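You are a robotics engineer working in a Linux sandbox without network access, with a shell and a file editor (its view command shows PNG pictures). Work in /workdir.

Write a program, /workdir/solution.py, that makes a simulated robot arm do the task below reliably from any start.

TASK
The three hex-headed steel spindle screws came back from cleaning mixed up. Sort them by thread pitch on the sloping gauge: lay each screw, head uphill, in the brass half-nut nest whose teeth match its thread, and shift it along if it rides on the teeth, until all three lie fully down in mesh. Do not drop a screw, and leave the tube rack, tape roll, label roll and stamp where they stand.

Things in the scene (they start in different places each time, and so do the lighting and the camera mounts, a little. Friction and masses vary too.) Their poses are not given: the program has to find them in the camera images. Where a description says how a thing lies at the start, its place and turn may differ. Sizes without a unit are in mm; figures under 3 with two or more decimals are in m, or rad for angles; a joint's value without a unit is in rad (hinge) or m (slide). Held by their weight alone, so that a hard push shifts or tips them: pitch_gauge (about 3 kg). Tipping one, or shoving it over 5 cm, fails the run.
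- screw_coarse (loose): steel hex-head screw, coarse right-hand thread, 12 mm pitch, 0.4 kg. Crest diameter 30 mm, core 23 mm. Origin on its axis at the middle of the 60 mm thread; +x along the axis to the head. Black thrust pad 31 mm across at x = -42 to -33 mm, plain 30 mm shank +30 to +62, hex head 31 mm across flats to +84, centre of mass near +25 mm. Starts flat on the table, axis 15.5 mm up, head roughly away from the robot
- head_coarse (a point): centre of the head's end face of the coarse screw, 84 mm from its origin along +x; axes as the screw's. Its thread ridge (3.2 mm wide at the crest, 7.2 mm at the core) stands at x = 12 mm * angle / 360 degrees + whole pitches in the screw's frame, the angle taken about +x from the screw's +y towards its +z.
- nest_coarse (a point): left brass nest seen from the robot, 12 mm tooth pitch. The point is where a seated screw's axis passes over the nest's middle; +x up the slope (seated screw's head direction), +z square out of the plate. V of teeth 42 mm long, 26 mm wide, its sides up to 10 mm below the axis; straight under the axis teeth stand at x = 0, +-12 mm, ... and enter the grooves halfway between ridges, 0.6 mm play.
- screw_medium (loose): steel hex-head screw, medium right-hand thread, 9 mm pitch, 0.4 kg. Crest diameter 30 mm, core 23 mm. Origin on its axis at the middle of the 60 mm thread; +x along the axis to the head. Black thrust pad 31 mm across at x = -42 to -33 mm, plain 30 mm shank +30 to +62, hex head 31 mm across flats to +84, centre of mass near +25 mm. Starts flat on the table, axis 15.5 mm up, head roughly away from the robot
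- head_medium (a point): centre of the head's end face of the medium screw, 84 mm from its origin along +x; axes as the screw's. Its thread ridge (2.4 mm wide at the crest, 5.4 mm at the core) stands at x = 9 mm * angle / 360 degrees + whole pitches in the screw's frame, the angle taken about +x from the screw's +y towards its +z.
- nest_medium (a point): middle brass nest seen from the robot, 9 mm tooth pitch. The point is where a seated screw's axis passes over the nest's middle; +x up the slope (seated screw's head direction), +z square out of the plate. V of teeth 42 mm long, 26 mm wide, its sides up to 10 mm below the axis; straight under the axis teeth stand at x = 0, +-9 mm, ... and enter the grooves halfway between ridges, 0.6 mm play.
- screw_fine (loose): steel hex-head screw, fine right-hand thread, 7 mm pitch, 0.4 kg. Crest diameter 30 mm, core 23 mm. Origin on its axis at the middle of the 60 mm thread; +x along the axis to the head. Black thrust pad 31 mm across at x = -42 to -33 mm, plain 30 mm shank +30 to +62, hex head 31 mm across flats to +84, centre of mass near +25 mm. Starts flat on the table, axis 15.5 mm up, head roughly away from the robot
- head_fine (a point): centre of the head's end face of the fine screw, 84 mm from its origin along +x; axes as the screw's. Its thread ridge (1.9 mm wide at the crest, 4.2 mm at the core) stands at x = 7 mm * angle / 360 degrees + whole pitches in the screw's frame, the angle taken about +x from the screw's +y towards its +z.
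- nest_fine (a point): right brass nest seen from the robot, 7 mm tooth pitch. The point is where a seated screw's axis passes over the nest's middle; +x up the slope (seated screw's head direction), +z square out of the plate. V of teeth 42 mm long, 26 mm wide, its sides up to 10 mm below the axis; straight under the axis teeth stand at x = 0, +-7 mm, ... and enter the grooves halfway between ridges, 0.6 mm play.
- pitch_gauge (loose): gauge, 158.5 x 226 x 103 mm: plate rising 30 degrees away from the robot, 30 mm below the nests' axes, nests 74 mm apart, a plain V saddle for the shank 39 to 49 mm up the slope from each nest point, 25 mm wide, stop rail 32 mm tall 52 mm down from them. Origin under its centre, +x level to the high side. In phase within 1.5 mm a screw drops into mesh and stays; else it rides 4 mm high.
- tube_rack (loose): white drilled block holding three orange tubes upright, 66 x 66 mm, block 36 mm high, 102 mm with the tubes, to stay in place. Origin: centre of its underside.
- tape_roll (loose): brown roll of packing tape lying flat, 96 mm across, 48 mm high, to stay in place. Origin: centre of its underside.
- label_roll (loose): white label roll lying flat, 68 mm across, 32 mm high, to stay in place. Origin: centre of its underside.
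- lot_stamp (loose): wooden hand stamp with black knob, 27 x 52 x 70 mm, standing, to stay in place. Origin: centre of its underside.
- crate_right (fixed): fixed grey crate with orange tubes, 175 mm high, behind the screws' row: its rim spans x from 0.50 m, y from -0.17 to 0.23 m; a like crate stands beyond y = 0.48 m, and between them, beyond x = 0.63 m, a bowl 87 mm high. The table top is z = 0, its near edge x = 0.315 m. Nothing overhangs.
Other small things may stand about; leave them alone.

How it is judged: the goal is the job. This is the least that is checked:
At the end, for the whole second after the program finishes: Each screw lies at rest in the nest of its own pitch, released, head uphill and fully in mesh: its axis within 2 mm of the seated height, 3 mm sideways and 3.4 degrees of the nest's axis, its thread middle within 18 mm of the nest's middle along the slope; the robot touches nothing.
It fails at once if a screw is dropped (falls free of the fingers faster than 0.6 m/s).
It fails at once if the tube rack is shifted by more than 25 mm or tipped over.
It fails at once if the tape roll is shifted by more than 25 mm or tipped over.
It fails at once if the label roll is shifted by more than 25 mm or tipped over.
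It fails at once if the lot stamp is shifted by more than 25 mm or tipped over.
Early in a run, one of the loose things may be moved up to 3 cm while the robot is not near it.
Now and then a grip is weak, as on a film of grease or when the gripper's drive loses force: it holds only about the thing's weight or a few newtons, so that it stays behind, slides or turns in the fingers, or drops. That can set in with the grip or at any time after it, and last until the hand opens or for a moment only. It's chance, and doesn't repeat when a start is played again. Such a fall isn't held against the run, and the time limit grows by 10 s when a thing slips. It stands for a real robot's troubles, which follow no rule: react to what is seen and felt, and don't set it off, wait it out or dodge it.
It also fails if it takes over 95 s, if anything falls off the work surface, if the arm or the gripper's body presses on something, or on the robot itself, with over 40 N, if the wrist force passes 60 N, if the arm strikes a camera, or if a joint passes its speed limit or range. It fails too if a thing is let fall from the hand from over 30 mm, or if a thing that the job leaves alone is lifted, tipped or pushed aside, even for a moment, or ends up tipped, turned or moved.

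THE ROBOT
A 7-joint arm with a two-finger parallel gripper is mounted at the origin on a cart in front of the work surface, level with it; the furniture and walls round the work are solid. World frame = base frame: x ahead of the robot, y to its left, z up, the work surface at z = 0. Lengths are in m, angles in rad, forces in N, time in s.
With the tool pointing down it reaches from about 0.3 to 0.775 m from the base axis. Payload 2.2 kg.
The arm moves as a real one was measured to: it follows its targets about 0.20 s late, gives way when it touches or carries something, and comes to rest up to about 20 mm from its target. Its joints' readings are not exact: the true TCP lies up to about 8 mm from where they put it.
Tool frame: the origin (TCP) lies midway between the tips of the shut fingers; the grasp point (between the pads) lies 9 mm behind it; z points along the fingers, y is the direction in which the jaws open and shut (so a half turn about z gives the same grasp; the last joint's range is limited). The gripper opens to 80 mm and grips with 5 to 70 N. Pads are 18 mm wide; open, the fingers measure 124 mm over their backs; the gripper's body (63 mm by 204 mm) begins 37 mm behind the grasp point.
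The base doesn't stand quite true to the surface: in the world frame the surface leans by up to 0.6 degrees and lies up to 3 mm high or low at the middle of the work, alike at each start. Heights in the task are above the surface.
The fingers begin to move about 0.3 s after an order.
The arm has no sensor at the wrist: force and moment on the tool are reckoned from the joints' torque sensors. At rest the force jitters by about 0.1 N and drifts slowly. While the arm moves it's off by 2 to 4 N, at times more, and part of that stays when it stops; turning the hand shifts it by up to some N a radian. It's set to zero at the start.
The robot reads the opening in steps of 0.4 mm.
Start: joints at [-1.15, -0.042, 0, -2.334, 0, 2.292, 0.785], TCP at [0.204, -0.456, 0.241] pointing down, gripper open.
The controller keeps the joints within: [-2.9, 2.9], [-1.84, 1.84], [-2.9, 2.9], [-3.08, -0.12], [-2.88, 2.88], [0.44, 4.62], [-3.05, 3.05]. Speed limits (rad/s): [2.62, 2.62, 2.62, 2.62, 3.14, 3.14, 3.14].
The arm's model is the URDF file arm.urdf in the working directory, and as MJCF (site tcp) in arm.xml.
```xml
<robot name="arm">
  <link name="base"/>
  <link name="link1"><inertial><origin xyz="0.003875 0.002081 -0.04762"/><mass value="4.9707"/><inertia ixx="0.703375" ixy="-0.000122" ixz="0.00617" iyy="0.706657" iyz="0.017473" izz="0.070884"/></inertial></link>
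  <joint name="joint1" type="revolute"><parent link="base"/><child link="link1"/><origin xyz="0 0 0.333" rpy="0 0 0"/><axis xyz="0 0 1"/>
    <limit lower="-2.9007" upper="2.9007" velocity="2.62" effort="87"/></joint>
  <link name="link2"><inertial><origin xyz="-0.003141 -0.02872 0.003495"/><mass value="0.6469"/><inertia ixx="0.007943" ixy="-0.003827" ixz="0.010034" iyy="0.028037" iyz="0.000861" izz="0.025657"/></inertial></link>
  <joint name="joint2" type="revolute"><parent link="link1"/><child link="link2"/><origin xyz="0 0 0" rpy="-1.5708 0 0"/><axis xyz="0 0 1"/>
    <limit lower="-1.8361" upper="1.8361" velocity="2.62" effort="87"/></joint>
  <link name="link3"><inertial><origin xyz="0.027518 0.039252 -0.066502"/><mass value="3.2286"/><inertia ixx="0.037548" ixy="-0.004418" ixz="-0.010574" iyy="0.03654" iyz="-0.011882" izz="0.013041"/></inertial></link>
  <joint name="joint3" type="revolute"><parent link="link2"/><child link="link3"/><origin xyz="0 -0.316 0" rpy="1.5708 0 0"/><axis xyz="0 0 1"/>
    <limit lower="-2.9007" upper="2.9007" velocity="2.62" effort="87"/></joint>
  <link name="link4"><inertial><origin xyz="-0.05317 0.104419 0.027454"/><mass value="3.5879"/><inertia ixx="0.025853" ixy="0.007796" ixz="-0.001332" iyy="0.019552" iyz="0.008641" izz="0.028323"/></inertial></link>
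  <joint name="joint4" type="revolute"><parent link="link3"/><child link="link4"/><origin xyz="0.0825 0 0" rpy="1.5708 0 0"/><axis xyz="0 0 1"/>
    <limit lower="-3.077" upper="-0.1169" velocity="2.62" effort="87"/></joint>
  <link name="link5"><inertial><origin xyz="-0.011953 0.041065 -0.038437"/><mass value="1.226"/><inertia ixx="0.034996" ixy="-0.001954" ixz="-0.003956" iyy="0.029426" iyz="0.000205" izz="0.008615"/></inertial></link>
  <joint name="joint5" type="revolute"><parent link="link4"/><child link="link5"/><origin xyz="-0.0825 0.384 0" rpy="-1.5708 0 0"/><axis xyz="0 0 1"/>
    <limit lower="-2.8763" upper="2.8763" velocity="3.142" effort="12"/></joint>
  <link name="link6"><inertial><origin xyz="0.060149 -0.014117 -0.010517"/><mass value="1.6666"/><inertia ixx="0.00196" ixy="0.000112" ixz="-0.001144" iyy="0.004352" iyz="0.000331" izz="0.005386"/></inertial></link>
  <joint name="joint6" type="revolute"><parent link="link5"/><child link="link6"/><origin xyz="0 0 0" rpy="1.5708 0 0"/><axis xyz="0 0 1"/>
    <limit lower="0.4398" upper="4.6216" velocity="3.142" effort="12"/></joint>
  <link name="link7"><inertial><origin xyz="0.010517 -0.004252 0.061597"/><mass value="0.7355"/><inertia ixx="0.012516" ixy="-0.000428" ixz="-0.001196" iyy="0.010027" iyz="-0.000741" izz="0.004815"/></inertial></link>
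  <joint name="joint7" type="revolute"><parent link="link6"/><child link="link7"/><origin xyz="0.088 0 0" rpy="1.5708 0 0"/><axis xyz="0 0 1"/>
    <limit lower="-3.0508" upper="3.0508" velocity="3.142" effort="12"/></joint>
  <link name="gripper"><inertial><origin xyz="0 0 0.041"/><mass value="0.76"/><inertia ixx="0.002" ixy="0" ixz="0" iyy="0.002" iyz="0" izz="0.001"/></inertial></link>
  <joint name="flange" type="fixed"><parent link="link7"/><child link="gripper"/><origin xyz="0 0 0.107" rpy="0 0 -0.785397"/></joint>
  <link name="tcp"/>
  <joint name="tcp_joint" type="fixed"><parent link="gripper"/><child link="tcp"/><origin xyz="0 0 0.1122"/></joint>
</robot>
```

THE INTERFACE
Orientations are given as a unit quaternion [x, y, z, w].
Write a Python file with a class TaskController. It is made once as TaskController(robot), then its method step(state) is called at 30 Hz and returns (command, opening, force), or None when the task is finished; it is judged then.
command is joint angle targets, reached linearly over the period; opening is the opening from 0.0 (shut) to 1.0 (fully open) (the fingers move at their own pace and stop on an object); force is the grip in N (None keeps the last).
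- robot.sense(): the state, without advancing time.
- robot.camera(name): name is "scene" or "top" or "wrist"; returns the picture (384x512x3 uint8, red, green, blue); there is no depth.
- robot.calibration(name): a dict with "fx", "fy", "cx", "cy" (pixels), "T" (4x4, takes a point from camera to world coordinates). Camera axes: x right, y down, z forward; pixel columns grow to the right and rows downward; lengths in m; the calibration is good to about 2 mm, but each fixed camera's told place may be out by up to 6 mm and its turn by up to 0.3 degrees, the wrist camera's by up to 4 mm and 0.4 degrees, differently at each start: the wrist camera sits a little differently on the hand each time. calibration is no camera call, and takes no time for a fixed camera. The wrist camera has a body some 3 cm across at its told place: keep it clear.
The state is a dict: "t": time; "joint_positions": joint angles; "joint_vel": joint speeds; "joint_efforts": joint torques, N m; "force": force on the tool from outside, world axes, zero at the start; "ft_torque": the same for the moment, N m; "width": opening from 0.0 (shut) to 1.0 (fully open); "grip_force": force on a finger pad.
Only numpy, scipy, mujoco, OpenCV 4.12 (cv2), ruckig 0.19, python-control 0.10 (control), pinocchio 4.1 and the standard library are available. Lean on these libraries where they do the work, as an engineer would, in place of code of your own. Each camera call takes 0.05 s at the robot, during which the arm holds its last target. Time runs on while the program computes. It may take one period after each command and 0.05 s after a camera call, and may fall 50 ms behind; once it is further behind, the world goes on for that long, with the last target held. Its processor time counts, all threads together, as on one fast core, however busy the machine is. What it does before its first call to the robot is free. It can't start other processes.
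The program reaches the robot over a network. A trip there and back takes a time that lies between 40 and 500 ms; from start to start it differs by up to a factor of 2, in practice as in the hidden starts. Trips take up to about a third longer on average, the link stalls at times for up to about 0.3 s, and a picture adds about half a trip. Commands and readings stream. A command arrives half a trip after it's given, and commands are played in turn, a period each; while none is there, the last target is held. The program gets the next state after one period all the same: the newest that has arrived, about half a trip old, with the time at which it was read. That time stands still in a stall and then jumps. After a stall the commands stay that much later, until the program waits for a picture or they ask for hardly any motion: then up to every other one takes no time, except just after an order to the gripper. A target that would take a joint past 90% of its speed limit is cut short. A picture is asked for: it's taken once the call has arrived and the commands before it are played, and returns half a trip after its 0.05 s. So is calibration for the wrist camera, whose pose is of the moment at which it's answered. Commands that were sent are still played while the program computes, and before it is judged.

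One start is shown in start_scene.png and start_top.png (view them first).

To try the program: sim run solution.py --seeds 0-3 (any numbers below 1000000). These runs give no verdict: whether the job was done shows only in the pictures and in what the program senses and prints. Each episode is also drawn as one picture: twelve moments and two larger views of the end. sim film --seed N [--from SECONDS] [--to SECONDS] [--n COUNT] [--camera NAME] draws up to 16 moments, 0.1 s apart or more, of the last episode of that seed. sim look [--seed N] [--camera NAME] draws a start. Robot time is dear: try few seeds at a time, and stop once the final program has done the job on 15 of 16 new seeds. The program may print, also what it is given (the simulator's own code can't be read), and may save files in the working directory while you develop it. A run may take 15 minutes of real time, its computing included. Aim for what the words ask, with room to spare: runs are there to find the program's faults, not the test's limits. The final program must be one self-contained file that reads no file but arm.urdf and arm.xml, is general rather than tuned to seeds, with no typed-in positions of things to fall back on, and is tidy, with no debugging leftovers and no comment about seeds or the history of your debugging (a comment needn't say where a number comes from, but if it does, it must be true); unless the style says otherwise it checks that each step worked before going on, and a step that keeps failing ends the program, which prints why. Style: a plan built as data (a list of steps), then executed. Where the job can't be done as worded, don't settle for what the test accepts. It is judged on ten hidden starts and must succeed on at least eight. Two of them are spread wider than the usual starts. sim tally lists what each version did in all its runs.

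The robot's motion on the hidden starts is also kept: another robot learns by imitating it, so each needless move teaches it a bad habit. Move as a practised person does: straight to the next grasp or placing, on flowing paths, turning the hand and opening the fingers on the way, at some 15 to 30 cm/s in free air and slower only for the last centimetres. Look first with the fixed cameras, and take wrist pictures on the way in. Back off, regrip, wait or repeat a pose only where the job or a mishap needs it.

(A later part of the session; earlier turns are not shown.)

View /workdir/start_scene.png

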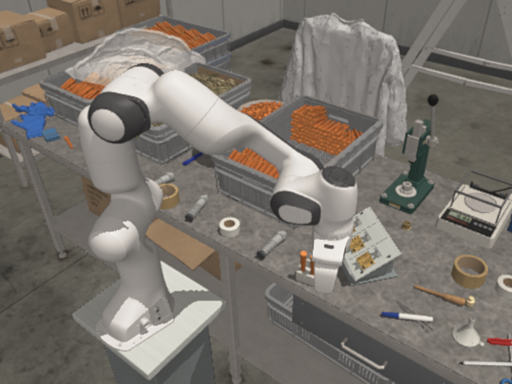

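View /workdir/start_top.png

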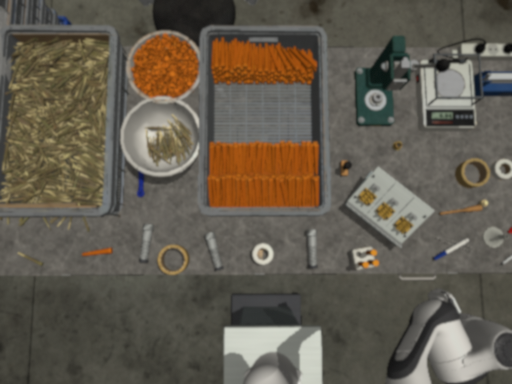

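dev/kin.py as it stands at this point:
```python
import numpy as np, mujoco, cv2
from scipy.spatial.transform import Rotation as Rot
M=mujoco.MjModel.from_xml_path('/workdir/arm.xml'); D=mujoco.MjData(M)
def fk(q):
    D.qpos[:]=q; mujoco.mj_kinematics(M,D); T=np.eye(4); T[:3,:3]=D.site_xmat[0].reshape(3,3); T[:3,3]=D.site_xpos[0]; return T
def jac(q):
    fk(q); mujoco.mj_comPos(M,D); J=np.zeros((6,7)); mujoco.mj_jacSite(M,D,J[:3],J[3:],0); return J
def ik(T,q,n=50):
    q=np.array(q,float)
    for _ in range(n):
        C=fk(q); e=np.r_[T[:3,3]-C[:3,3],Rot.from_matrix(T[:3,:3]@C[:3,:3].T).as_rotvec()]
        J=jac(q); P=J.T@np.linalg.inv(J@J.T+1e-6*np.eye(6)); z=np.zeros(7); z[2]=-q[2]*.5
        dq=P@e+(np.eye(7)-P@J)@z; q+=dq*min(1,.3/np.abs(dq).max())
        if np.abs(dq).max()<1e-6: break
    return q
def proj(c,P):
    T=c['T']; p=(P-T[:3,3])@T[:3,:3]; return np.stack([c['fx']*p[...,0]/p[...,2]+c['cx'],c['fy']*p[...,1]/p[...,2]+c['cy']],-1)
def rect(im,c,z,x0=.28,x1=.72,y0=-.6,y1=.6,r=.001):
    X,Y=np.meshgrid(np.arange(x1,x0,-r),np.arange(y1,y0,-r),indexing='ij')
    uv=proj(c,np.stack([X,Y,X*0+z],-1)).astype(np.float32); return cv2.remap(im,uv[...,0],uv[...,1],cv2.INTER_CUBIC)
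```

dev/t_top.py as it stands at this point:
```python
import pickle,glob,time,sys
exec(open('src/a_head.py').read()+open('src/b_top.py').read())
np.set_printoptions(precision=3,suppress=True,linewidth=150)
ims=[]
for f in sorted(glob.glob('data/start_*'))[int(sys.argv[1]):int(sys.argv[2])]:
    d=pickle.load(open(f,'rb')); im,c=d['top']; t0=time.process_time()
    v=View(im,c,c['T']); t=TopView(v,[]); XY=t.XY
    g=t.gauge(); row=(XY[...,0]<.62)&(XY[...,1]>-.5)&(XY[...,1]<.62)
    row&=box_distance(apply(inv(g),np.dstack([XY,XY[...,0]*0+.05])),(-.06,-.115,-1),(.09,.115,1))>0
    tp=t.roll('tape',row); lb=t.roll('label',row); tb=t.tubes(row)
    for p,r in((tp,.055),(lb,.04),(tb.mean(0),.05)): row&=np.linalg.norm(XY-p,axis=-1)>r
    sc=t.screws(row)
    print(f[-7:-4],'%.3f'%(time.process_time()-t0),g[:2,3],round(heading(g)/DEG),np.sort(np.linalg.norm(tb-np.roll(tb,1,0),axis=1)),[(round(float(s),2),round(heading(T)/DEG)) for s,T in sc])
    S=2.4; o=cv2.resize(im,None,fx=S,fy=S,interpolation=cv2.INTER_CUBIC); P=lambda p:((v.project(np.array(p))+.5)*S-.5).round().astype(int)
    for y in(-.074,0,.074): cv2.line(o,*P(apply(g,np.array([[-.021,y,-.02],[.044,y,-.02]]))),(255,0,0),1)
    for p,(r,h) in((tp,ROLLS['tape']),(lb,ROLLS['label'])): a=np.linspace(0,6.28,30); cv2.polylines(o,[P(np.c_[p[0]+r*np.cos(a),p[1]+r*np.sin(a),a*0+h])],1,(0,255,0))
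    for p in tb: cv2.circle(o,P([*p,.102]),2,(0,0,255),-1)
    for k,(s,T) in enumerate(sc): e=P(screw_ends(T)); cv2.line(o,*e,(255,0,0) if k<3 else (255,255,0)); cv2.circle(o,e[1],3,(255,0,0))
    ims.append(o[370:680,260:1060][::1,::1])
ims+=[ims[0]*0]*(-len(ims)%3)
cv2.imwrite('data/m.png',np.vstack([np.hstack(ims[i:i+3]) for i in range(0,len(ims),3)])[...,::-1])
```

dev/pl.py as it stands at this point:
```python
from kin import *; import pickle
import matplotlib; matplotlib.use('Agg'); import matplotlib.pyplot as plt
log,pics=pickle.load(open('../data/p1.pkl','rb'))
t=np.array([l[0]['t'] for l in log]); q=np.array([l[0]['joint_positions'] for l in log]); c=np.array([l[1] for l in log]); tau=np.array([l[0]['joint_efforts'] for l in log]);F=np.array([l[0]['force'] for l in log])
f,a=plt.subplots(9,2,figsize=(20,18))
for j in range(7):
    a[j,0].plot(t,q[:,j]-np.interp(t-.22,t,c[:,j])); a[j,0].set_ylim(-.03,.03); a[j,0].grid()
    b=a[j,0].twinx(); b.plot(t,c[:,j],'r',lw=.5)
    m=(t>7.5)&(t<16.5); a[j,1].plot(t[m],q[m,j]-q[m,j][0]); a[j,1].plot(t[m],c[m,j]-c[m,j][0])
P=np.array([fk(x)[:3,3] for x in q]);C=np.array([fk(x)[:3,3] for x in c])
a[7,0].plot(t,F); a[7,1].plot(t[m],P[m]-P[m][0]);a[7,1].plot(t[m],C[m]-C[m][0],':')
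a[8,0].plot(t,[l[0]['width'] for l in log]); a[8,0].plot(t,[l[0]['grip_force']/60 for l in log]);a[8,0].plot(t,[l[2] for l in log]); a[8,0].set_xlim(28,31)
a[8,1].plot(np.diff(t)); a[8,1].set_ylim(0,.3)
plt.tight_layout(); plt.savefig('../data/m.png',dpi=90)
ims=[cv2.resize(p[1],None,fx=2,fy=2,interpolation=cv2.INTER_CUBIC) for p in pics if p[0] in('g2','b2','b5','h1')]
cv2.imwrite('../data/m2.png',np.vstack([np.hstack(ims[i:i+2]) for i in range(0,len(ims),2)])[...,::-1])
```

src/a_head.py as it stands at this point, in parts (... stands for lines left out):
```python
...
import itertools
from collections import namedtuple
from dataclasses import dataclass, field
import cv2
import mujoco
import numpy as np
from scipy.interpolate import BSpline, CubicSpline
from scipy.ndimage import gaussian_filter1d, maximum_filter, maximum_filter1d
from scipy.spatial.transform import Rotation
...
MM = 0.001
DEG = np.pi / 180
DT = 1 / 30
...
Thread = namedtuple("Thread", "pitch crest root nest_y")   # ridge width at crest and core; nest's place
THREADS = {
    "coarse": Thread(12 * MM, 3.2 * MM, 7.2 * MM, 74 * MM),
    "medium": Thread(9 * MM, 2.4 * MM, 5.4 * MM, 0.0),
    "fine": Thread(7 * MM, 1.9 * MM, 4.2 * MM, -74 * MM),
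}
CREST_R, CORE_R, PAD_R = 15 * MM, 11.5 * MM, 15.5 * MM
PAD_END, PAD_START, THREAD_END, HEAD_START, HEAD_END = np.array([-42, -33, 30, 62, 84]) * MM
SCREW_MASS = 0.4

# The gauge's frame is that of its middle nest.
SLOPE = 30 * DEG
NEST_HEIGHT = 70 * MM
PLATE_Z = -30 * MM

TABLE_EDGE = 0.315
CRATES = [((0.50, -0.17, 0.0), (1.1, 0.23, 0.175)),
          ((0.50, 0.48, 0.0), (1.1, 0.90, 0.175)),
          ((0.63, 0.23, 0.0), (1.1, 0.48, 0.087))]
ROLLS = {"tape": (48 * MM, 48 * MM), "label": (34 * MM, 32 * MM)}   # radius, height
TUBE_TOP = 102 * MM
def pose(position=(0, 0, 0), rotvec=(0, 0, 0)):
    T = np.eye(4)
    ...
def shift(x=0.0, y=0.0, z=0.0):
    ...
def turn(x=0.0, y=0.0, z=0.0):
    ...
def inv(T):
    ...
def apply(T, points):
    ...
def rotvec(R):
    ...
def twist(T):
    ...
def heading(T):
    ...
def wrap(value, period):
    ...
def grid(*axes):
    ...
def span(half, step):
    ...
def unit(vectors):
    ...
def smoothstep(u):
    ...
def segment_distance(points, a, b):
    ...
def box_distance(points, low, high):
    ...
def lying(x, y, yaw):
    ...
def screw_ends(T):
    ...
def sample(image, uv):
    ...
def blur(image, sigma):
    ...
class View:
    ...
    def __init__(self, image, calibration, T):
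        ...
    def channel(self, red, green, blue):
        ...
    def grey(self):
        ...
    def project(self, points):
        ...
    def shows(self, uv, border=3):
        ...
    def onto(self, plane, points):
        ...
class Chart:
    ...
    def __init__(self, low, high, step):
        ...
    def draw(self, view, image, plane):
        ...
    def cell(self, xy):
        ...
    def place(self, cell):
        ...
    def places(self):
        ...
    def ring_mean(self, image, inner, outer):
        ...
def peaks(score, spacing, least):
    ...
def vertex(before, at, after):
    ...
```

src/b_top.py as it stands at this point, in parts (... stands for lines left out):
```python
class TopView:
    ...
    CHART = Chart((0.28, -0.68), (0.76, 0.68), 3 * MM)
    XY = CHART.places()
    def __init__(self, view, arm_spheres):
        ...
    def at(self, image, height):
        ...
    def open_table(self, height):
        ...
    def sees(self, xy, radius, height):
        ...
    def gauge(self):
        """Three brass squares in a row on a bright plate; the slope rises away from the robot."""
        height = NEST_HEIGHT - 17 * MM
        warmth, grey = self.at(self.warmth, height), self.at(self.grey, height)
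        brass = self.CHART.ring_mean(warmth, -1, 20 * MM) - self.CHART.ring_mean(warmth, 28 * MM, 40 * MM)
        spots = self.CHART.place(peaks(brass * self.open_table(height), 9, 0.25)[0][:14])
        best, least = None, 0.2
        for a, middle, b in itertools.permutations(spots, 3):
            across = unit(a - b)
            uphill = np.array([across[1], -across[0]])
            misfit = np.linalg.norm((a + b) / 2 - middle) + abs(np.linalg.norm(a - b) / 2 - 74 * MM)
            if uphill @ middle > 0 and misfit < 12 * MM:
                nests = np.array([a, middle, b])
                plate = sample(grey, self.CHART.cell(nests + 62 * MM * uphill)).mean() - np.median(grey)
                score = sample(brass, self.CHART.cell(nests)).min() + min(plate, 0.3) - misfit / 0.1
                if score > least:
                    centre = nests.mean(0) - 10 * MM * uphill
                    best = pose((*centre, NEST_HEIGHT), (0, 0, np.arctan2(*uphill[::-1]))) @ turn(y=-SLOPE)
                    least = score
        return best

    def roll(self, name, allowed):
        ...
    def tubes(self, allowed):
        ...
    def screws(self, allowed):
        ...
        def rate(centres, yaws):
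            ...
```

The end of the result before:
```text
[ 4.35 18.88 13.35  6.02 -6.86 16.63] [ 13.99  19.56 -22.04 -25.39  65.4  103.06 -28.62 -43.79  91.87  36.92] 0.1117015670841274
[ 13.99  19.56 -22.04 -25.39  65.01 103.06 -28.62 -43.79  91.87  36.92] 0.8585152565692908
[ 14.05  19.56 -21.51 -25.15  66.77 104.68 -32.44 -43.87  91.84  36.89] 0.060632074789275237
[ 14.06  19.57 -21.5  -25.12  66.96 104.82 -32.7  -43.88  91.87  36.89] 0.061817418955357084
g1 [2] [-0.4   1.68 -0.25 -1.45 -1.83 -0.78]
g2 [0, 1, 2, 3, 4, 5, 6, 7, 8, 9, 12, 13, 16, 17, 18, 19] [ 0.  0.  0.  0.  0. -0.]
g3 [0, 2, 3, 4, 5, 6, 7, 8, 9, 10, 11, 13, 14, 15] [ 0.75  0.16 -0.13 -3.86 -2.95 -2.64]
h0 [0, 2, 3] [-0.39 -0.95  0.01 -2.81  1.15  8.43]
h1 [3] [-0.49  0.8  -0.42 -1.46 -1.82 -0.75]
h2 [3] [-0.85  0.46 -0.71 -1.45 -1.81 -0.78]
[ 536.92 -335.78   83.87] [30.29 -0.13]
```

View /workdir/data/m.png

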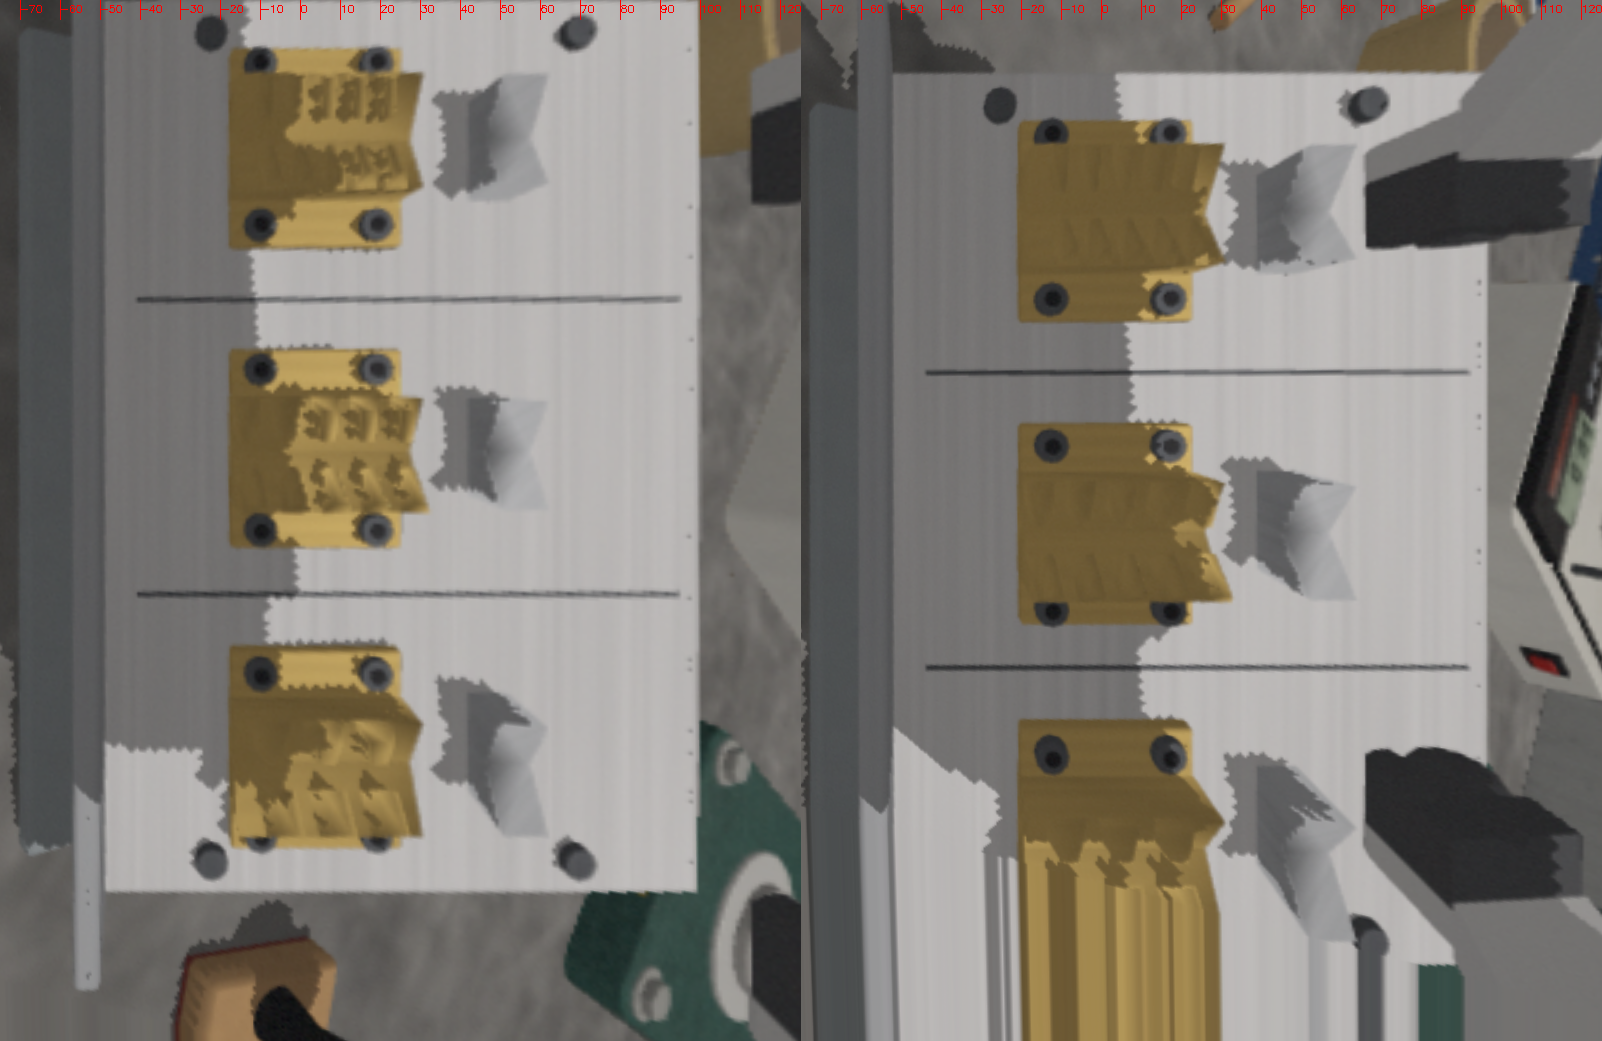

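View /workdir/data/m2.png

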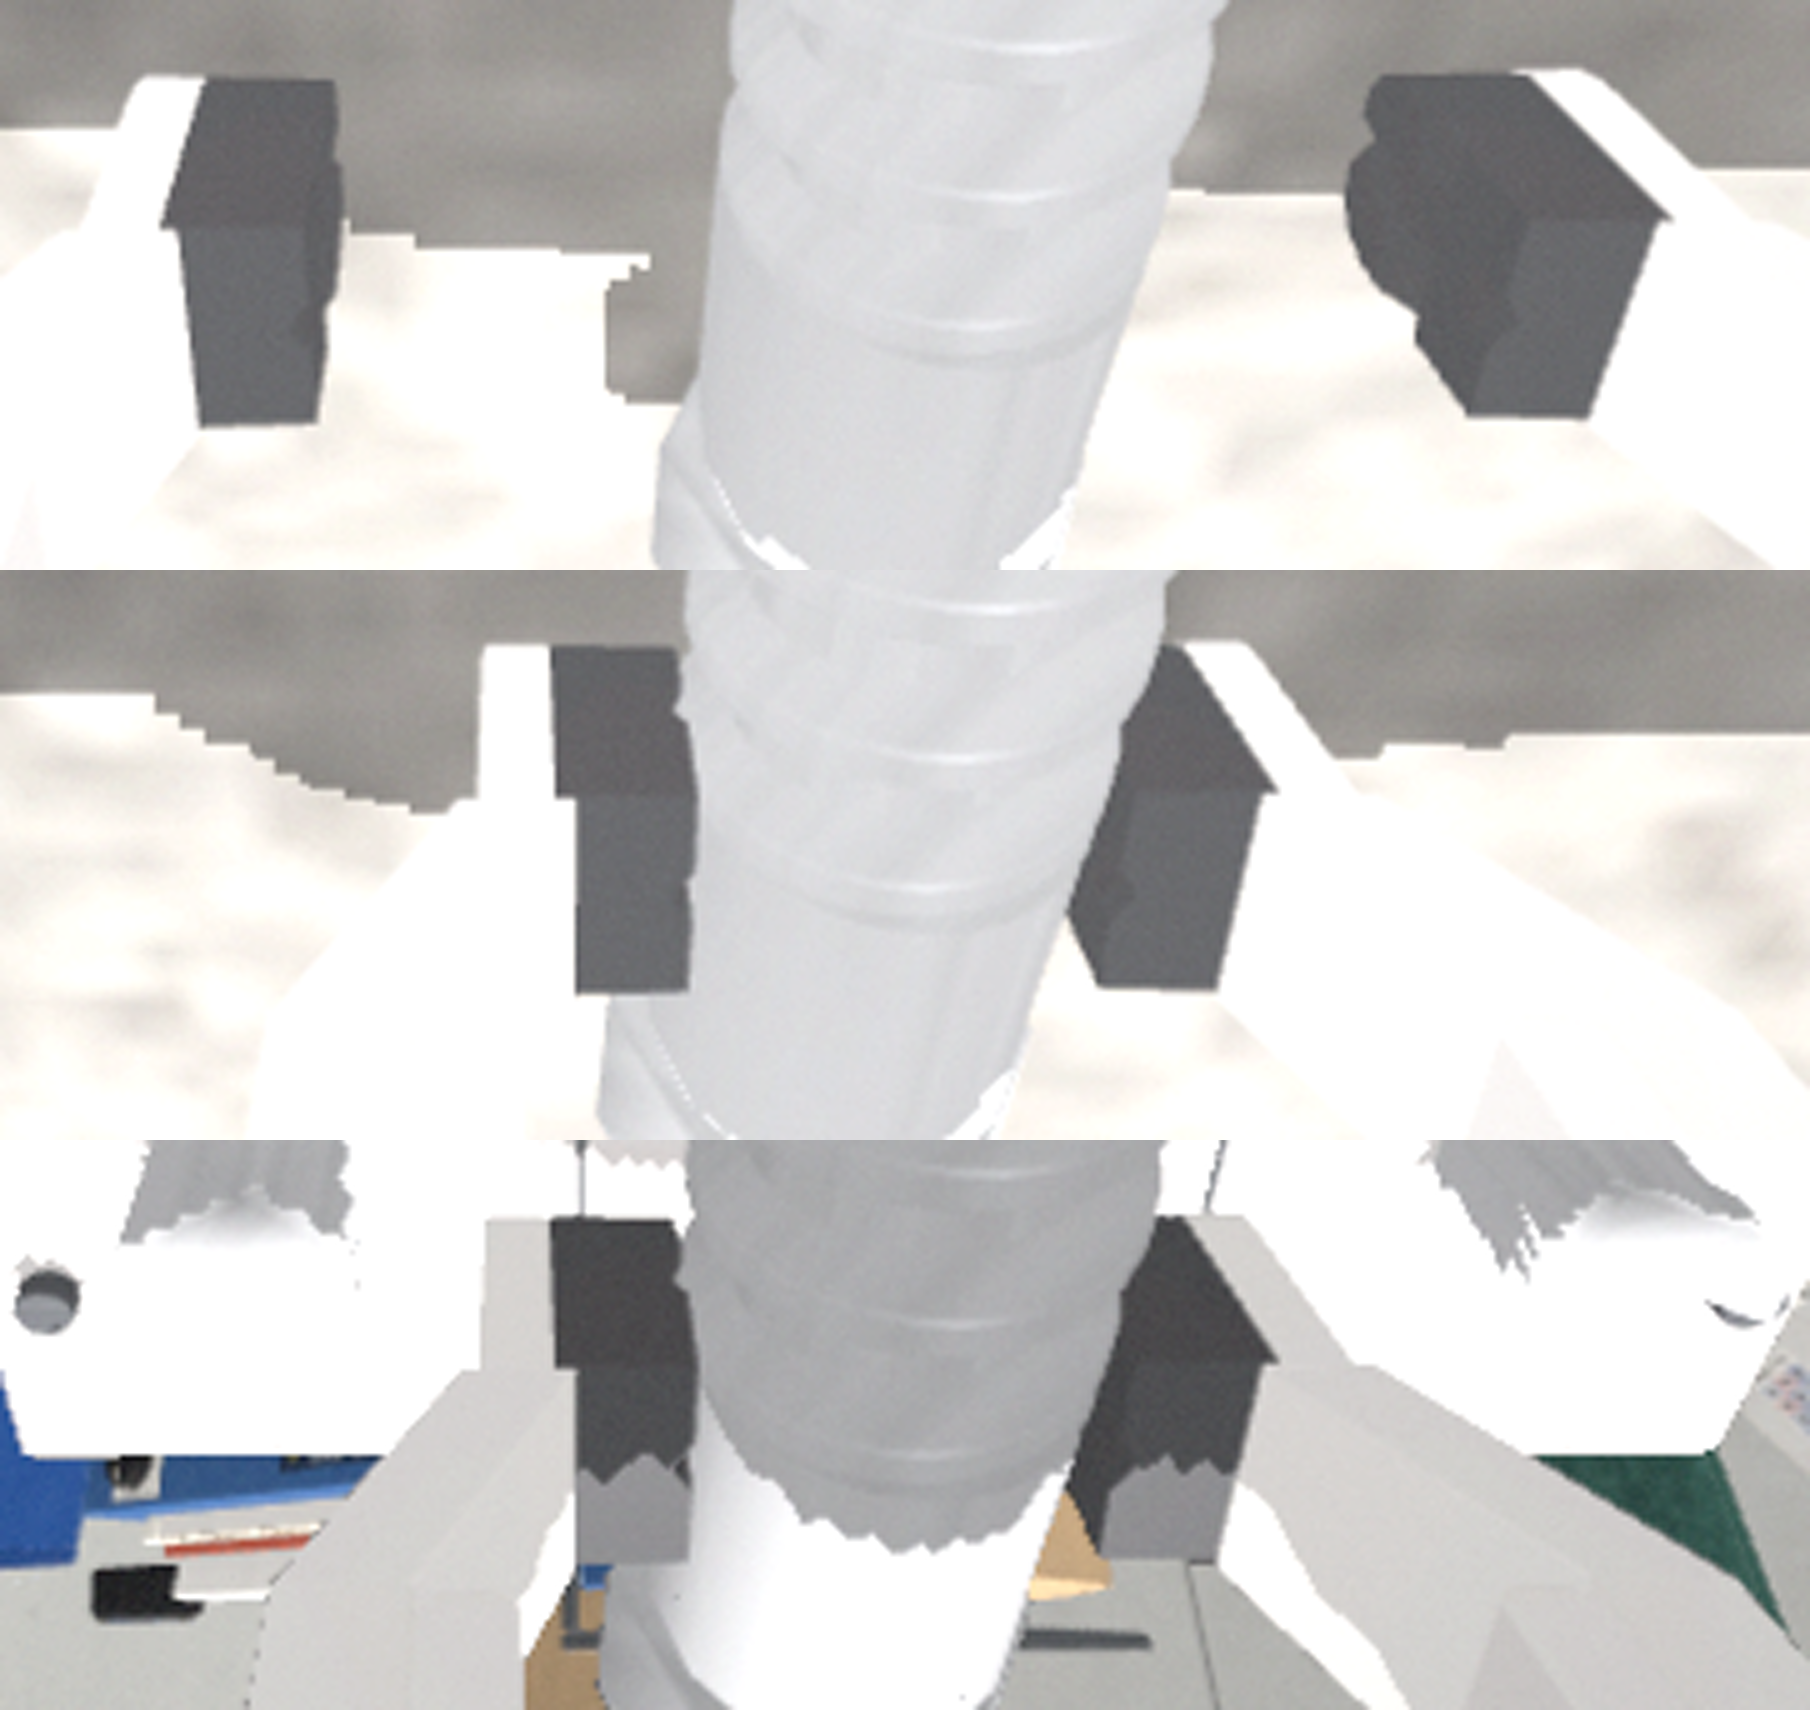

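```bash
cd /workdir; sed -i 's/^NEST_HEIGHT = 70/NEST_HEIGHT = 81/' src/a_head.py; sed -i 's/height = NEST_HEIGHT - 17 \* MM/height = NEST_HEIGHT - 19 * MM/; s/nests.mean(0) - 10 \* MM/nests.mean(0) - 11 * MM/' src/b_top.py
cat > src/c_wrist.py <<'E'

# ---------------------------------------------------------------- model fitting in wrist pictures

def finger_shapes(width):
    """Corner points of convex pieces of the two fingers, in the tool frame."""
    tip = grid([-10, 10], [0, 15], [0, -21]) * MM
    root = np.r_[grid([-11, 11], [8, 17], [-20]), grid([-13, 13], [8, 27], [-48])] * MM
    return [(piece + (0, width / 2, 0)) * (1, side, 1) for side in (-1, 1) for piece in (tip, root)]


def screw_shapes(T):
    ring = np.c_[np.zeros(10), np.cos(np.arange(10) * np.pi / 5), np.sin(np.arange(10) * np.pi / 5)]
    return [apply(T, np.r_[ring * r + (a, 0, 0), ring * r + (b, 0, 0)])
            for a, b, r in ((PAD_END, HEAD_START, 16 * MM), (HEAD_START, HEAD_END, 18 * MM))]


def screw_radius(thread, x, angle):
    """The screw's surface; without a thread, its smooth envelope."""
    radius = np.where(x < PAD_START, PAD_R, np.where(x > HEAD_START, 16.7 * MM, CREST_R))
    if thread:
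        off = np.abs(wrap(x - thread.pitch * angle / (2 * np.pi), thread.pitch))
        ridge = np.interp(off, (thread.crest / 2, thread.root / 2), (CREST_R, CORE_R))
        radius = np.where(np.abs(x) < THREAD_END, ridge, radius)
    return np.where((x < PAD_END) | (x > HEAD_END), 0, radius)


def screw_sides(eye, thread, along):
    """Points of the screw's two side outlines seen from `eye`, level with the places `along` its axis."""
    distance, bearing = np.hypot(*eye[1:]), np.arctan2(eye[2], eye[1])
    near = CREST_R ** 2 / distance + (span(8 * MM, 0.5 * MM) if thread else np.zeros(1))
    zoom = distance / (distance - near)
    x = eye[0] + (along[:, None] - eye[0]) / zoom
    side = np.array([-1, 1])[:, None, None]
    out = np.full((2,) + x.shape, 13 * MM)
    for _ in range(2):
        radius = screw_radius(thread, x, bearing + np.arctan2(side * out, near))
        out = np.sqrt(np.maximum(radius ** 2 - near ** 2, 1e-8))
    widest = (out * zoom).argmax(-1)
    a, b = near[widest], side[..., 0] * np.take_along_axis(out, widest[..., None], -1)[..., 0]
    c, s = np.cos(bearing), np.sin(bearing)
    return list(np.stack([x[np.arange(len(along)), widest], a * c - b * s, a * s + b * c], -1))


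def screw_arc(eye, x, radius, near_side, count):
    angle = np.arctan2(eye[2], eye[1]) + np.linspace(-1.05, 1.05, count) + (0 if near_side else np.pi)
    return np.c_[np.full(count, x), radius * np.cos(angle), radius * np.sin(angle)]


ScrewFit = namedtuple("ScrewFit", "T support thread_score")


class WristView(View):
    """Fits models of the fingers, a screw and the gauge to a wrist picture."""

    COLOURS = np.float32([[1 / 3, 1 / 3, 1 / 3], [1.2, 0, -1.2], [-0.7, 1.4, -0.7]])

    def __init__(self, image, calibration, tool, mount, width):
        super().__init__(image, calibration, tool @ mount)
        self.tool = tool
        self.colour = cv2.transform(blur(image.astype(np.float32), 0.6), self.COLOURS)
        self.fingers = [apply(tool, shape) for shape in finger_shapes(width)]
        self._edges = None

    # -- general tools

    def cover(self, shapes, margin):
        mask = np.zeros(self.log.shape[:2], np.uint8)
        for shape in shapes:
            hull = cv2.convexHull(np.clip(self.project(shape), -3000, 3000).round().astype(np.int32))
            cv2.fillConvexPoly(mask, hull, 1)
            cv2.polylines(mask, [hull], True, 1, 2 * margin + 1)
        return mask

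    def visible(self, uv, cover, border=3):
        return self.shows(uv, border) & (sample(cover, uv) == 0)

    def trace(self, T, curves, cover=None):
        """World points, pixels and picture normals along the visible parts of curves given in the frame T."""
        points = [apply(T, curve) for curve in curves]
        uv = [self.project(p) for p in points]
        normals = unit(np.concatenate([np.gradient(p, axis=0) for p in uv]) + 1e-9)[:, ::-1] * (1, -1)
        points, uv = np.concatenate(points), np.concatenate(uv)
        keep = self.shows(uv) if cover is None else self.visible(uv, cover)
        return points[keep], uv[keep], normals[keep]

    def edges(self):
        """Edge direction as a doubled-angle vector, of length near 1 on any clear edge however faint."""
        if self._edges is None:
            level = self.colour[..., 0] + 8
            gx, gy = (cv2.Sobel(self.colour, -1, *d, scale=1 / 8) for d in ((1, 0), (0, 1)))
            xx, yy, xy = (cv2.transform(p, np.ones((1, 3))) for p in (gx * gx, gy * gy, gx * gy))
            self._edges = cv2.merge([xx - yy, 2 * xy]) / (xx + yy + (0.02 * level) ** 2)[..., None]
        return self._edges

    @staticmethod
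    def doubled(normals):
        return np.c_[normals[:, 0] ** 2 - normals[:, 1] ** 2, 2 * normals[:, 0] * normals[:, 1]]

    def offsets(self, uv, normals, reach, kind):
        """How far along its normal each model point is from an "edge", a "rise" or a dark "line"; and a weight."""
        steps = span(reach + 2.5, 0.5)
        profile = sample(self.colour, uv[:, None] + steps[:, None] * normals[:, None])
        profile /= profile[..., :1].mean(1, keepdims=True) + 8
        if kind == "line":
            response = (np.minimum(profile[:, :-8], profile[:, 8:]) - profile[:, 4:-4])[..., 0]
        else:
            change = profile[:, 6:-2] - profile[:, 2:-6]
            response = change[..., 0] if kind == "rise" else np.linalg.norm(change, axis=-1)
        before, at, after = response[:, :-2], response[:, 1:-1], response[:, 2:]
        steps = steps[5:-5]
        clear = np.tanh(at / (0.08 if kind == "edge" else 0.3)) * (at >= before) * (at >= after)
        best = np.arange(len(uv)), (clear * np.exp(-0.5 * (steps / reach) ** 2)).argmax(1)
        return steps[best[1]] + 0.5 * vertex(before[best], at[best], after[best]), np.maximum(clear[best], 0) ** 2

    def search(self, T, frame, moves, points, weights, evidence):
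        """The best of the poses T moved by `moves` (twists in `frame`): world points, weighted, on an evidence map."""
        R = Rotation.from_rotvec(moves[:, 3:]).as_matrix()
        C = self.K @ (inv(self.T) @ frame)[:3]
        P = np.concatenate([C[:, :3] @ R, (moves[:, :3] @ C[:, :3].T + C[:, 3])[..., None]], -1)
        local = np.c_[apply(inv(frame), points), np.ones(len(points))]
        p = (P.reshape(-1, 4).astype(np.float32) @ local.T.astype(np.float32)).reshape(len(moves), 3, -1)
        depth = np.maximum(p[:, 2], 1e-3)
        values = cv2.remap(evidence, p[:, 0] / depth, p[:, 1] / depth, cv2.INTER_NEAREST)
        best = moves[(values.reshape(len(moves), -1) @ weights.ravel().astype(np.float32)).argmax()]
        return frame @ pose(best[:3], best[3:]) @ inv(frame) @ T

    def refine(self, T, frame, sigma, measure, reaches, prior=None):
        """Robust least squares on picture offsets, held to `prior` (or T) by `sigma`, a twist in `frame`."""
        prior = T if prior is None else prior
        local, C = inv(frame) @ prior, inv(self.T) @ frame
        move = twist(inv(frame) @ T @ inv(local))
        stiffness = np.diag(1 / np.square(sigma))
        for reach in reaches:
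            points, normals, offsets, weights = measure(T, reach)
            p = apply(inv(frame), points)
            c = apply(C, p)
            n = normals * self.K[[0, 1], [0, 1]] / c[:, 2:]
            a = np.c_[n, -(n * c[:, :2]).sum(1) / c[:, 2]] @ C[:3, :3]
            J, step = np.c_[a, np.cross(p - move[:3], a)], np.zeros(6)
            for scale in np.geomspace(reach, max(reach / 5, 0.5), 5):
                w = weights / (1 + ((offsets - J @ step) / scale) ** 2) ** 2
                step = np.linalg.solve(J.T @ (w[:, None] * J) + stiffness, J.T @ (w * offsets) - stiffness @ move)
            move = move + step
            T = frame @ pose(move[:3], move[3:]) @ local
        return T, (np.abs(offsets - J @ step) < 1) & (weights > 0.15)

    # -- the fingers

    def mount_error(self):
        """Where the wide open fingers appear, relative to where they are; None if they are not made out."""
        corners = np.array([[8.2, 42, -4.1], [8.2, 48.7, -4.1], [8.2, 48.7, -18], [8.2, 47.7, -18.5],
                            [-8.2, 47.3, -18.8], [-8.2, 41, -18.8]]) * MM
        curves = [np.linspace(corners[i], corners[i + 1], 14)[2:-2][::side] * (1, side, 1)
                  for side in (-1, 1) for i in (0, 1, 3, 4)]

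        def measure(T, reach):
            points, uv, normals = self.trace(T, curves)
            return points, normals, *self.offsets(uv, normals, reach, "rise")

        T, agree = self.refine(self.tool, self.tool, [4 * MM] * 3 + [1e-5] * 3, measure, (18, 10, 4, 2))
        return inv(self.tool) @ T if agree.mean() > 0.5 else None

    # -- a screw

    def screw_outline(self, T, thread, step):
        eye = apply(inv(T), self.eye)
        return screw_sides(eye, thread, np.arange(PAD_END + 2 * MM, HEAD_START - 4 * MM, step)) + \
            [screw_arc(eye, PAD_END, PAD_R, eye[0] > PAD_END, int(0.03 / step)),
             screw_arc(eye, PAD_START, PAD_R if eye[0] < PAD_START else CREST_R, True, int(0.03 / step))]

    def search_screw(self, T, frame, stages):
        """Place the screw's smooth outline, with its dark pad, by ever finer searches: (moves, blur) each."""
        cover = self.cover(self.fingers, 2)
        evidence = cv2.merge([self.edges() * (1 - cover)[..., None], self.grey()])
        for moves, softness in stages:
            eye = apply(inv(T), self.eye)
            head = screw_sides(eye, None, np.linspace(66 * MM, 80 * MM, 3)) + \
                [screw_arc(eye, HEAD_END, 16 * MM, eye[0] < HEAD_END, 6)]
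            points, _, normals = self.trace(T, self.screw_outline(T, None, 5 * MM) + head)
            shades = [apply(T, screw_arc(eye, x, CREST_R, True, 3)) for x in (-37.5 * MM, -26 * MM)]
            weights = np.zeros((len(points) + 6, 3))
            weights[:-6, :2], weights[-6:, 2] = self.doubled(normals), np.repeat([-1, 1], 3) / softness
            frame_now = frame @ pose(apply(inv(frame) @ T @ inv(self._start), frame[:3, 3])) if False else frame
            T = self.search(T, frame_now, moves, np.concatenate([points] + shades), weights, blur(evidence, softness))
        return T

    def thread_score(self, T, thread, cover):
        """How well the thread's outline lies along edges."""
        sides = screw_sides(apply(inv(T), self.eye), thread, np.arange(-29 * MM, 25 * MM, 0.5 * MM))
        _, uv, normals = self.trace(T, sides, cover)
        return (sample(self.edges(), uv) * self.doubled(normals)).sum() / max(len(uv), 60) if len(uv) else 0.0

    def fit_screw(self, T, thread, frame, sigma, reaches, prior=None):
        cover = self.cover(self.fingers, 2)

        def measure(T, reach):
            points, uv, normals = self.trace(T, self.screw_outline(T, thread, MM), cover)
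            if not len(uv):
                return points, normals, np.zeros(0), np.zeros(0)
            return points, normals, *self.offsets(uv, normals, reach, "edge")

        T, agree = self.refine(T, frame, sigma, measure, reaches, prior)
        return ScrewFit(T, agree.sum() / max(len(agree), 100), self.thread_score(T, thread, cover))

    def fit_thread(self, T, thread, frame, sigma):
        """Try the thread at all phases, which are turns of the screw about its axis, and fit the best."""
        cover = self.cover(self.fingers, 2)
        rolled = [T @ turn(x=a) for a in np.linspace(0, 2 * np.pi, round(thread.pitch / MM), endpoint=False)]
        T = max(rolled, key=lambda candidate: self.thread_score(candidate, thread, cover))
        return self.fit_screw(T, thread, frame, sigma, (3, 2, 1.5))

    # -- the gauge

    SOCKETS = np.array([(x, nest + y, -21.8) for nest in (-74, 0, 74) for x in (-14, 14) for y in (-19.5, 19.5)]) * MM
    BOLTS = grid([-25.3, 65], [-103, 103], [-28.6]) * MM
    RULES = [np.linspace((-41, y, -30), (89, y, -30), 27) * MM for y in (-37, 37)]
    BLOCKS = [grid([-21, 21], [y - 13, y + 13], [-25, -10]) * MM for y in (-74, 0, 74)]

    def fit_gauge(self, T, held, seated, reach, tilt_sigma):
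        """The gauge's pose near T and the number of bolts that bear it out. `held` are the poses of screws in
        the hand, `seated` those of screws on the gauge, in its frame."""
        in_hand = self.fingers + [shape for screw in held for shape in screw_shapes(screw)]
        frame = pose(T[:3, 3], (0, 0, heading(T)))
        prior = T

        def on_gauge(T):
            return [shape for screw in seated for shape in screw_shapes(T @ screw)]

        red = self.log[..., 0]
        if reach:
            brass = np.clip(self.channel(0.6, 0.4, -1) / 0.6, 0, 1)
            thin = np.minimum(cv2.morphologyEx(red, cv2.MORPH_BLACKHAT, np.ones((7, 7))), 0.6)
            evidence = cv2.merge([brass - 0.4, thin]) * (1 - self.cover(in_hand, 2))[..., None]
            nests = np.array([0, 74, -74])[:, None, None] * (0, 1, 0)
            inside = (nests + np.r_[grid([-18, -6, 6], [-10, 10], [-18]), grid([-5, 5], [-22, 22], [-26]),
                                    grid([-18], [0], [-20])]).reshape(-1, 3) * MM
            outside = (nests + np.r_[grid([-15, 0, 15], [-29, 29], [-30]), grid([-25], [-20, -7, 7, 20], [-30]),
                                     grid([27], [-22, 22], [-30])]).reshape(-1, 3) * MM
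            marks = np.r_[self.SOCKETS, self.SOCKETS, self.RULES[0][::2], self.RULES[1][::2]]
            weights = np.repeat([[1, 0], [-1, 0], [0, 3]], [len(inside), len(outside), len(marks)], 0)
            for moves, softness in (
                    (grid(span(reach, 4 * MM), span(reach, 4 * MM), [0], [0], [0], span(12 * DEG, 4 * DEG)), 3),
                    (grid(*[span(4 * MM, 2 * MM)] * 2, span(12 * MM, 4 * MM), [0], [0], span(4 * DEG, 2 * DEG)), 2.5),
                    (grid(*[span(2 * MM, MM)] * 2, span(4 * MM, 2 * MM), [0], [0], span(1.6 * DEG, 0.8 * DEG)), 1.5)):
                points = apply(T, np.r_[inside, outside, marks])
                keep = sample(self.cover(on_gauge(T), 0), self.project(points)) == 0
                T = self.search(T, pose(T[:3, 3]), moves, points[keep], weights[keep], blur(evidence, softness))
        cover = self.cover(in_hand + on_gauge(T) + [apply(T, block) for block in self.BLOCKS], 3)

        def measure(T, reach):
            rows = []
            for spot, radius in [(s, 1.8 * MM) for s in apply(T, self.SOCKETS)] + \
                                [(b, 4.2 * MM) for b in apply(T, self.BOLTS)]:
                uv = self.project(spot[None])
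                size = radius * self.K[0, 0] / apply(inv(self.T), spot)[2]
                if self.visible(uv, cover, size + 2)[0]:
                    offset, weight = self.dark_spot(red, uv[0], size, reach)
                    rows.append(([spot, spot], np.eye(2), offset, [weight * (8 if radius < 2 * MM else 2)] * 2))
            self.spot_rows = 2 * len(rows)
            points, uv, normals = self.trace(T, self.RULES, cover)
            rows.append((points, normals, *(self.offsets(uv, normals, reach, "line") if len(uv) else ([], []))))
            return [np.concatenate(column) for column in zip(*rows)]

        sigma = [0.03, 0.03, 0.01, tilt_sigma, tilt_sigma, 0.2 if reach else 0.02]
        T, agree = self.refine(T, frame, sigma, measure, (5, 3, 2), prior)
        return T, int(agree[:self.spot_rows].reshape(-1, 2).all(1).sum())

    @staticmethod
    def dark_spot(image, uv, radius, reach):
        """Offset from uv of the centre of a dark spot of about this radius, and a weight."""
        reach = int(np.ceil(reach)) + 1
        half = reach + int(3 * radius)
        patch = cv2.getRectSubPix(image, (2 * half + 1,) * 2, tuple(uv))
        contrast = (blur(patch, 1.1 * radius) - blur(patch, 0.6 * radius))[half - reach:half + reach + 1,
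                                                                           half - reach:half + reach + 1]
        cells, strength = peaks(contrast, 3, 0.06)
        return (cells[0] - reach, np.tanh(strength[0] / 0.15)) if len(cells) else (np.zeros(2), 0.0)

E
python3 - <<'E'
s=open('src/c_wrist.py').read()
s=s.replace("""            frame_now = frame @ pose(apply(inv(frame) @ T @ inv(self._start), frame[:3, 3])) if False else frame
            T = self.search(T, frame_now, moves, np.concatenate([points] + shades), weights, blur(evidence, softness))
""","""            found = self.search(T, frame, moves, np.concatenate([points] + shades), weights, blur(evidence, softness))
            T, frame = found, found @ inv(T) @ frame
""")
open('src/c_wrist.py','w').write(s)
E
cat > dev/t_w.py <<'E'
import pickle,glob,time,sys
exec(open('src/a_head.py').read()+open('src/c_wrist.py').read())
sys.path.insert(0,'dev'); from kin import fk
np.set_printoptions(precision=2,suppress=True,linewidth=150)
for f in sorted(glob.glob('data/start_*')):
    d=pickle.load(open(f,'rb')); im,c=d['wrist']; tool=fk(d['st']['joint_positions']); mount=inv(tool)@c['T']
    e=WristView(im,c,tool,mount,.08).mount_error(); print(None if e is None else e[:3,3]*1000,end=' ')
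    if f.endswith('000.pkl'): M0=inv(e)@mount
log,pics=pickle.load(open('data/p1.pkl','rb'))
G0=pose((.527,-.352,.081),(0,0,-40*DEG))@turn(y=-SLOPE); ims=[]; print()
def draw(v,im,pts):
    o=cv2.resize(im,None,fx=2,fy=2,interpolation=cv2.INTER_CUBIC)
    for p in (v.project(pts)*2+.5).round().astype(int):
        if 0<=p[0]<1024 and 0<=p[1]<768: o[p[1]:p[1]+2,p[0]:p[0]+2]=(255,0,0)
    return o
held=None
for n,im,c,a,b,q in pics:
    t0=time.process_time(); tool=fk(b['joint_positions']); v=WristView(im,c,tool,M0,b['width']*.08); pts=[]
    if n[0]=='b' and n!='b5' or n=='c0':
        T=lying(.405,.13,0) if n[0]=='b' else lying(.455,-.183,-.7)
        T=v.search_screw(T,T,[(grid(span(.039,.003),span(.039,.003),[0],[0],[0],span(12*DEG,4*DEG)),4),(grid(span(.004,.001),span(.003,.001),span(.012,.004),[0],[0],span(3*DEG,1.5*DEG)),1.5)])
        sg=[.01,.01,.01,1,.01,.1]; t1=time.process_time()
        T=v.fit_screw(T,None,T,[.01,.01,.01,1e-4,.01,.1],(4,2)).T
        fits={k:v.fit_thread(T,th,T,sg) for k,th in THREADS.items()}; k=max(fits,key=lambda k:fits[k].thread_score); T=fits[k].T
        print(n,'%.3f %.3f'%(t1-t0,time.process_time()-t1),{k:(round(f.support,2),round(f.thread_score,2)) for k,f in fits.items()},T[:3,3]*1000,Rotation.from_matrix(T[:3,:3]).as_euler('xyz',True))
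        pts=v.trace(T,v.screw_outline(T,THREADS[k],MM))[0]; held=inv(tool)@T; th=THREADS[k]
        if n=='b4': print(held[:3,3]*1000,held[:3,0])
    if n[0]=='h' or n=='b5':
        f=v.fit_screw(tool@held,th,tool,[.002,.002,.002,.05,.03,.02],(4,2,1.5)); print(n,f.support,f.thread_score,twist(inv(held)@inv(tool)@f.T)*1000)
        pts=v.trace(f.T,v.screw_outline(f.T,th,MM))[0]
    if n[0] in 'gh':
        t0=time.process_time(); G,k=v.fit_gauge(G0,[f.T] if n[0]=='h' else [],[],.044,.02)
        print(n,'%.3f'%(time.process_time()-t0),k,G[:3,3]*1000,Rotation.from_matrix(G[:3,:3]).as_euler('xyz',True))
        pts=np.r_[np.reshape(pts,(-1,3)),apply(G,np.r_[v.SOCKETS,v.BOLTS,v.RULES[0],v.RULES[1]])]
    if n in('c0','b1','b2','b4','h1','g1'): ims.append(draw(v,im,np.r_[pts,np.concatenate(v.fingers)]))
cv2.imwrite('data/m.png',np.vstack([np.hstack(ims[i:i+2]) for i in range(0,len(ims),2)])[...,::-1])
E
python3 dev/t_w.py
```

View /workdir/data/m.png

```text
[-1.75  2.26 -1.99] [-1.02 -1.77 -1.53] [-2.86  1.21 -0.9 ] [ 0.59  1.03 -2.43] [0.87 0.91 2.21] [2.63 1.72 0.9 ] [ 0.59  2.11 -3.59] [ 0.56 -0.33 -1.82] [-0.59 -0.7  -2.01] [ 0.25  2.36 -2.03] [-2.12 -1.54  0.98] [-2.94  1.7  -0.19] [ 1.62  0.61 -3.14] [ 0.08  2.65 -2.86] [-1.43  1.83 -1.6 ] [ 1.2  -2.67 -3.2 ] 
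g0 0.126 11 [ 525.24 -361.48   82.93] [ -1.01 -29.85 -39.  ]
g1 0.113 10 [ 526.77 -351.77   82.49] [ -0.24 -30.07 -38.97]
g2 0.095 9 [ 534.99 -337.04   81.67] [ -0.24 -29.9  -38.91]
g3 0.105 9 [ 535.86 -337.57   81.82] [ -0.35 -29.85 -39.02]
Traceback (most recent call last):
  File "/workdir/dev/t_w.py", line 21, in <module>
    T=v.search_screw(T,T,[(grid(span(.039,.003),span(.039,.003),[0],[0],[0],span(12*DEG,4*DEG)),4),(grid(span(.004,.001),span(.003,.001),span(.012,.004),[0],[0],span(3*DEG,1.5*DEG)),1.5)])
  File "<string>", line 388, in search_screw
  File "<string>", line 252, in screw_sides
ValueError: all input arrays must have the same shape
```

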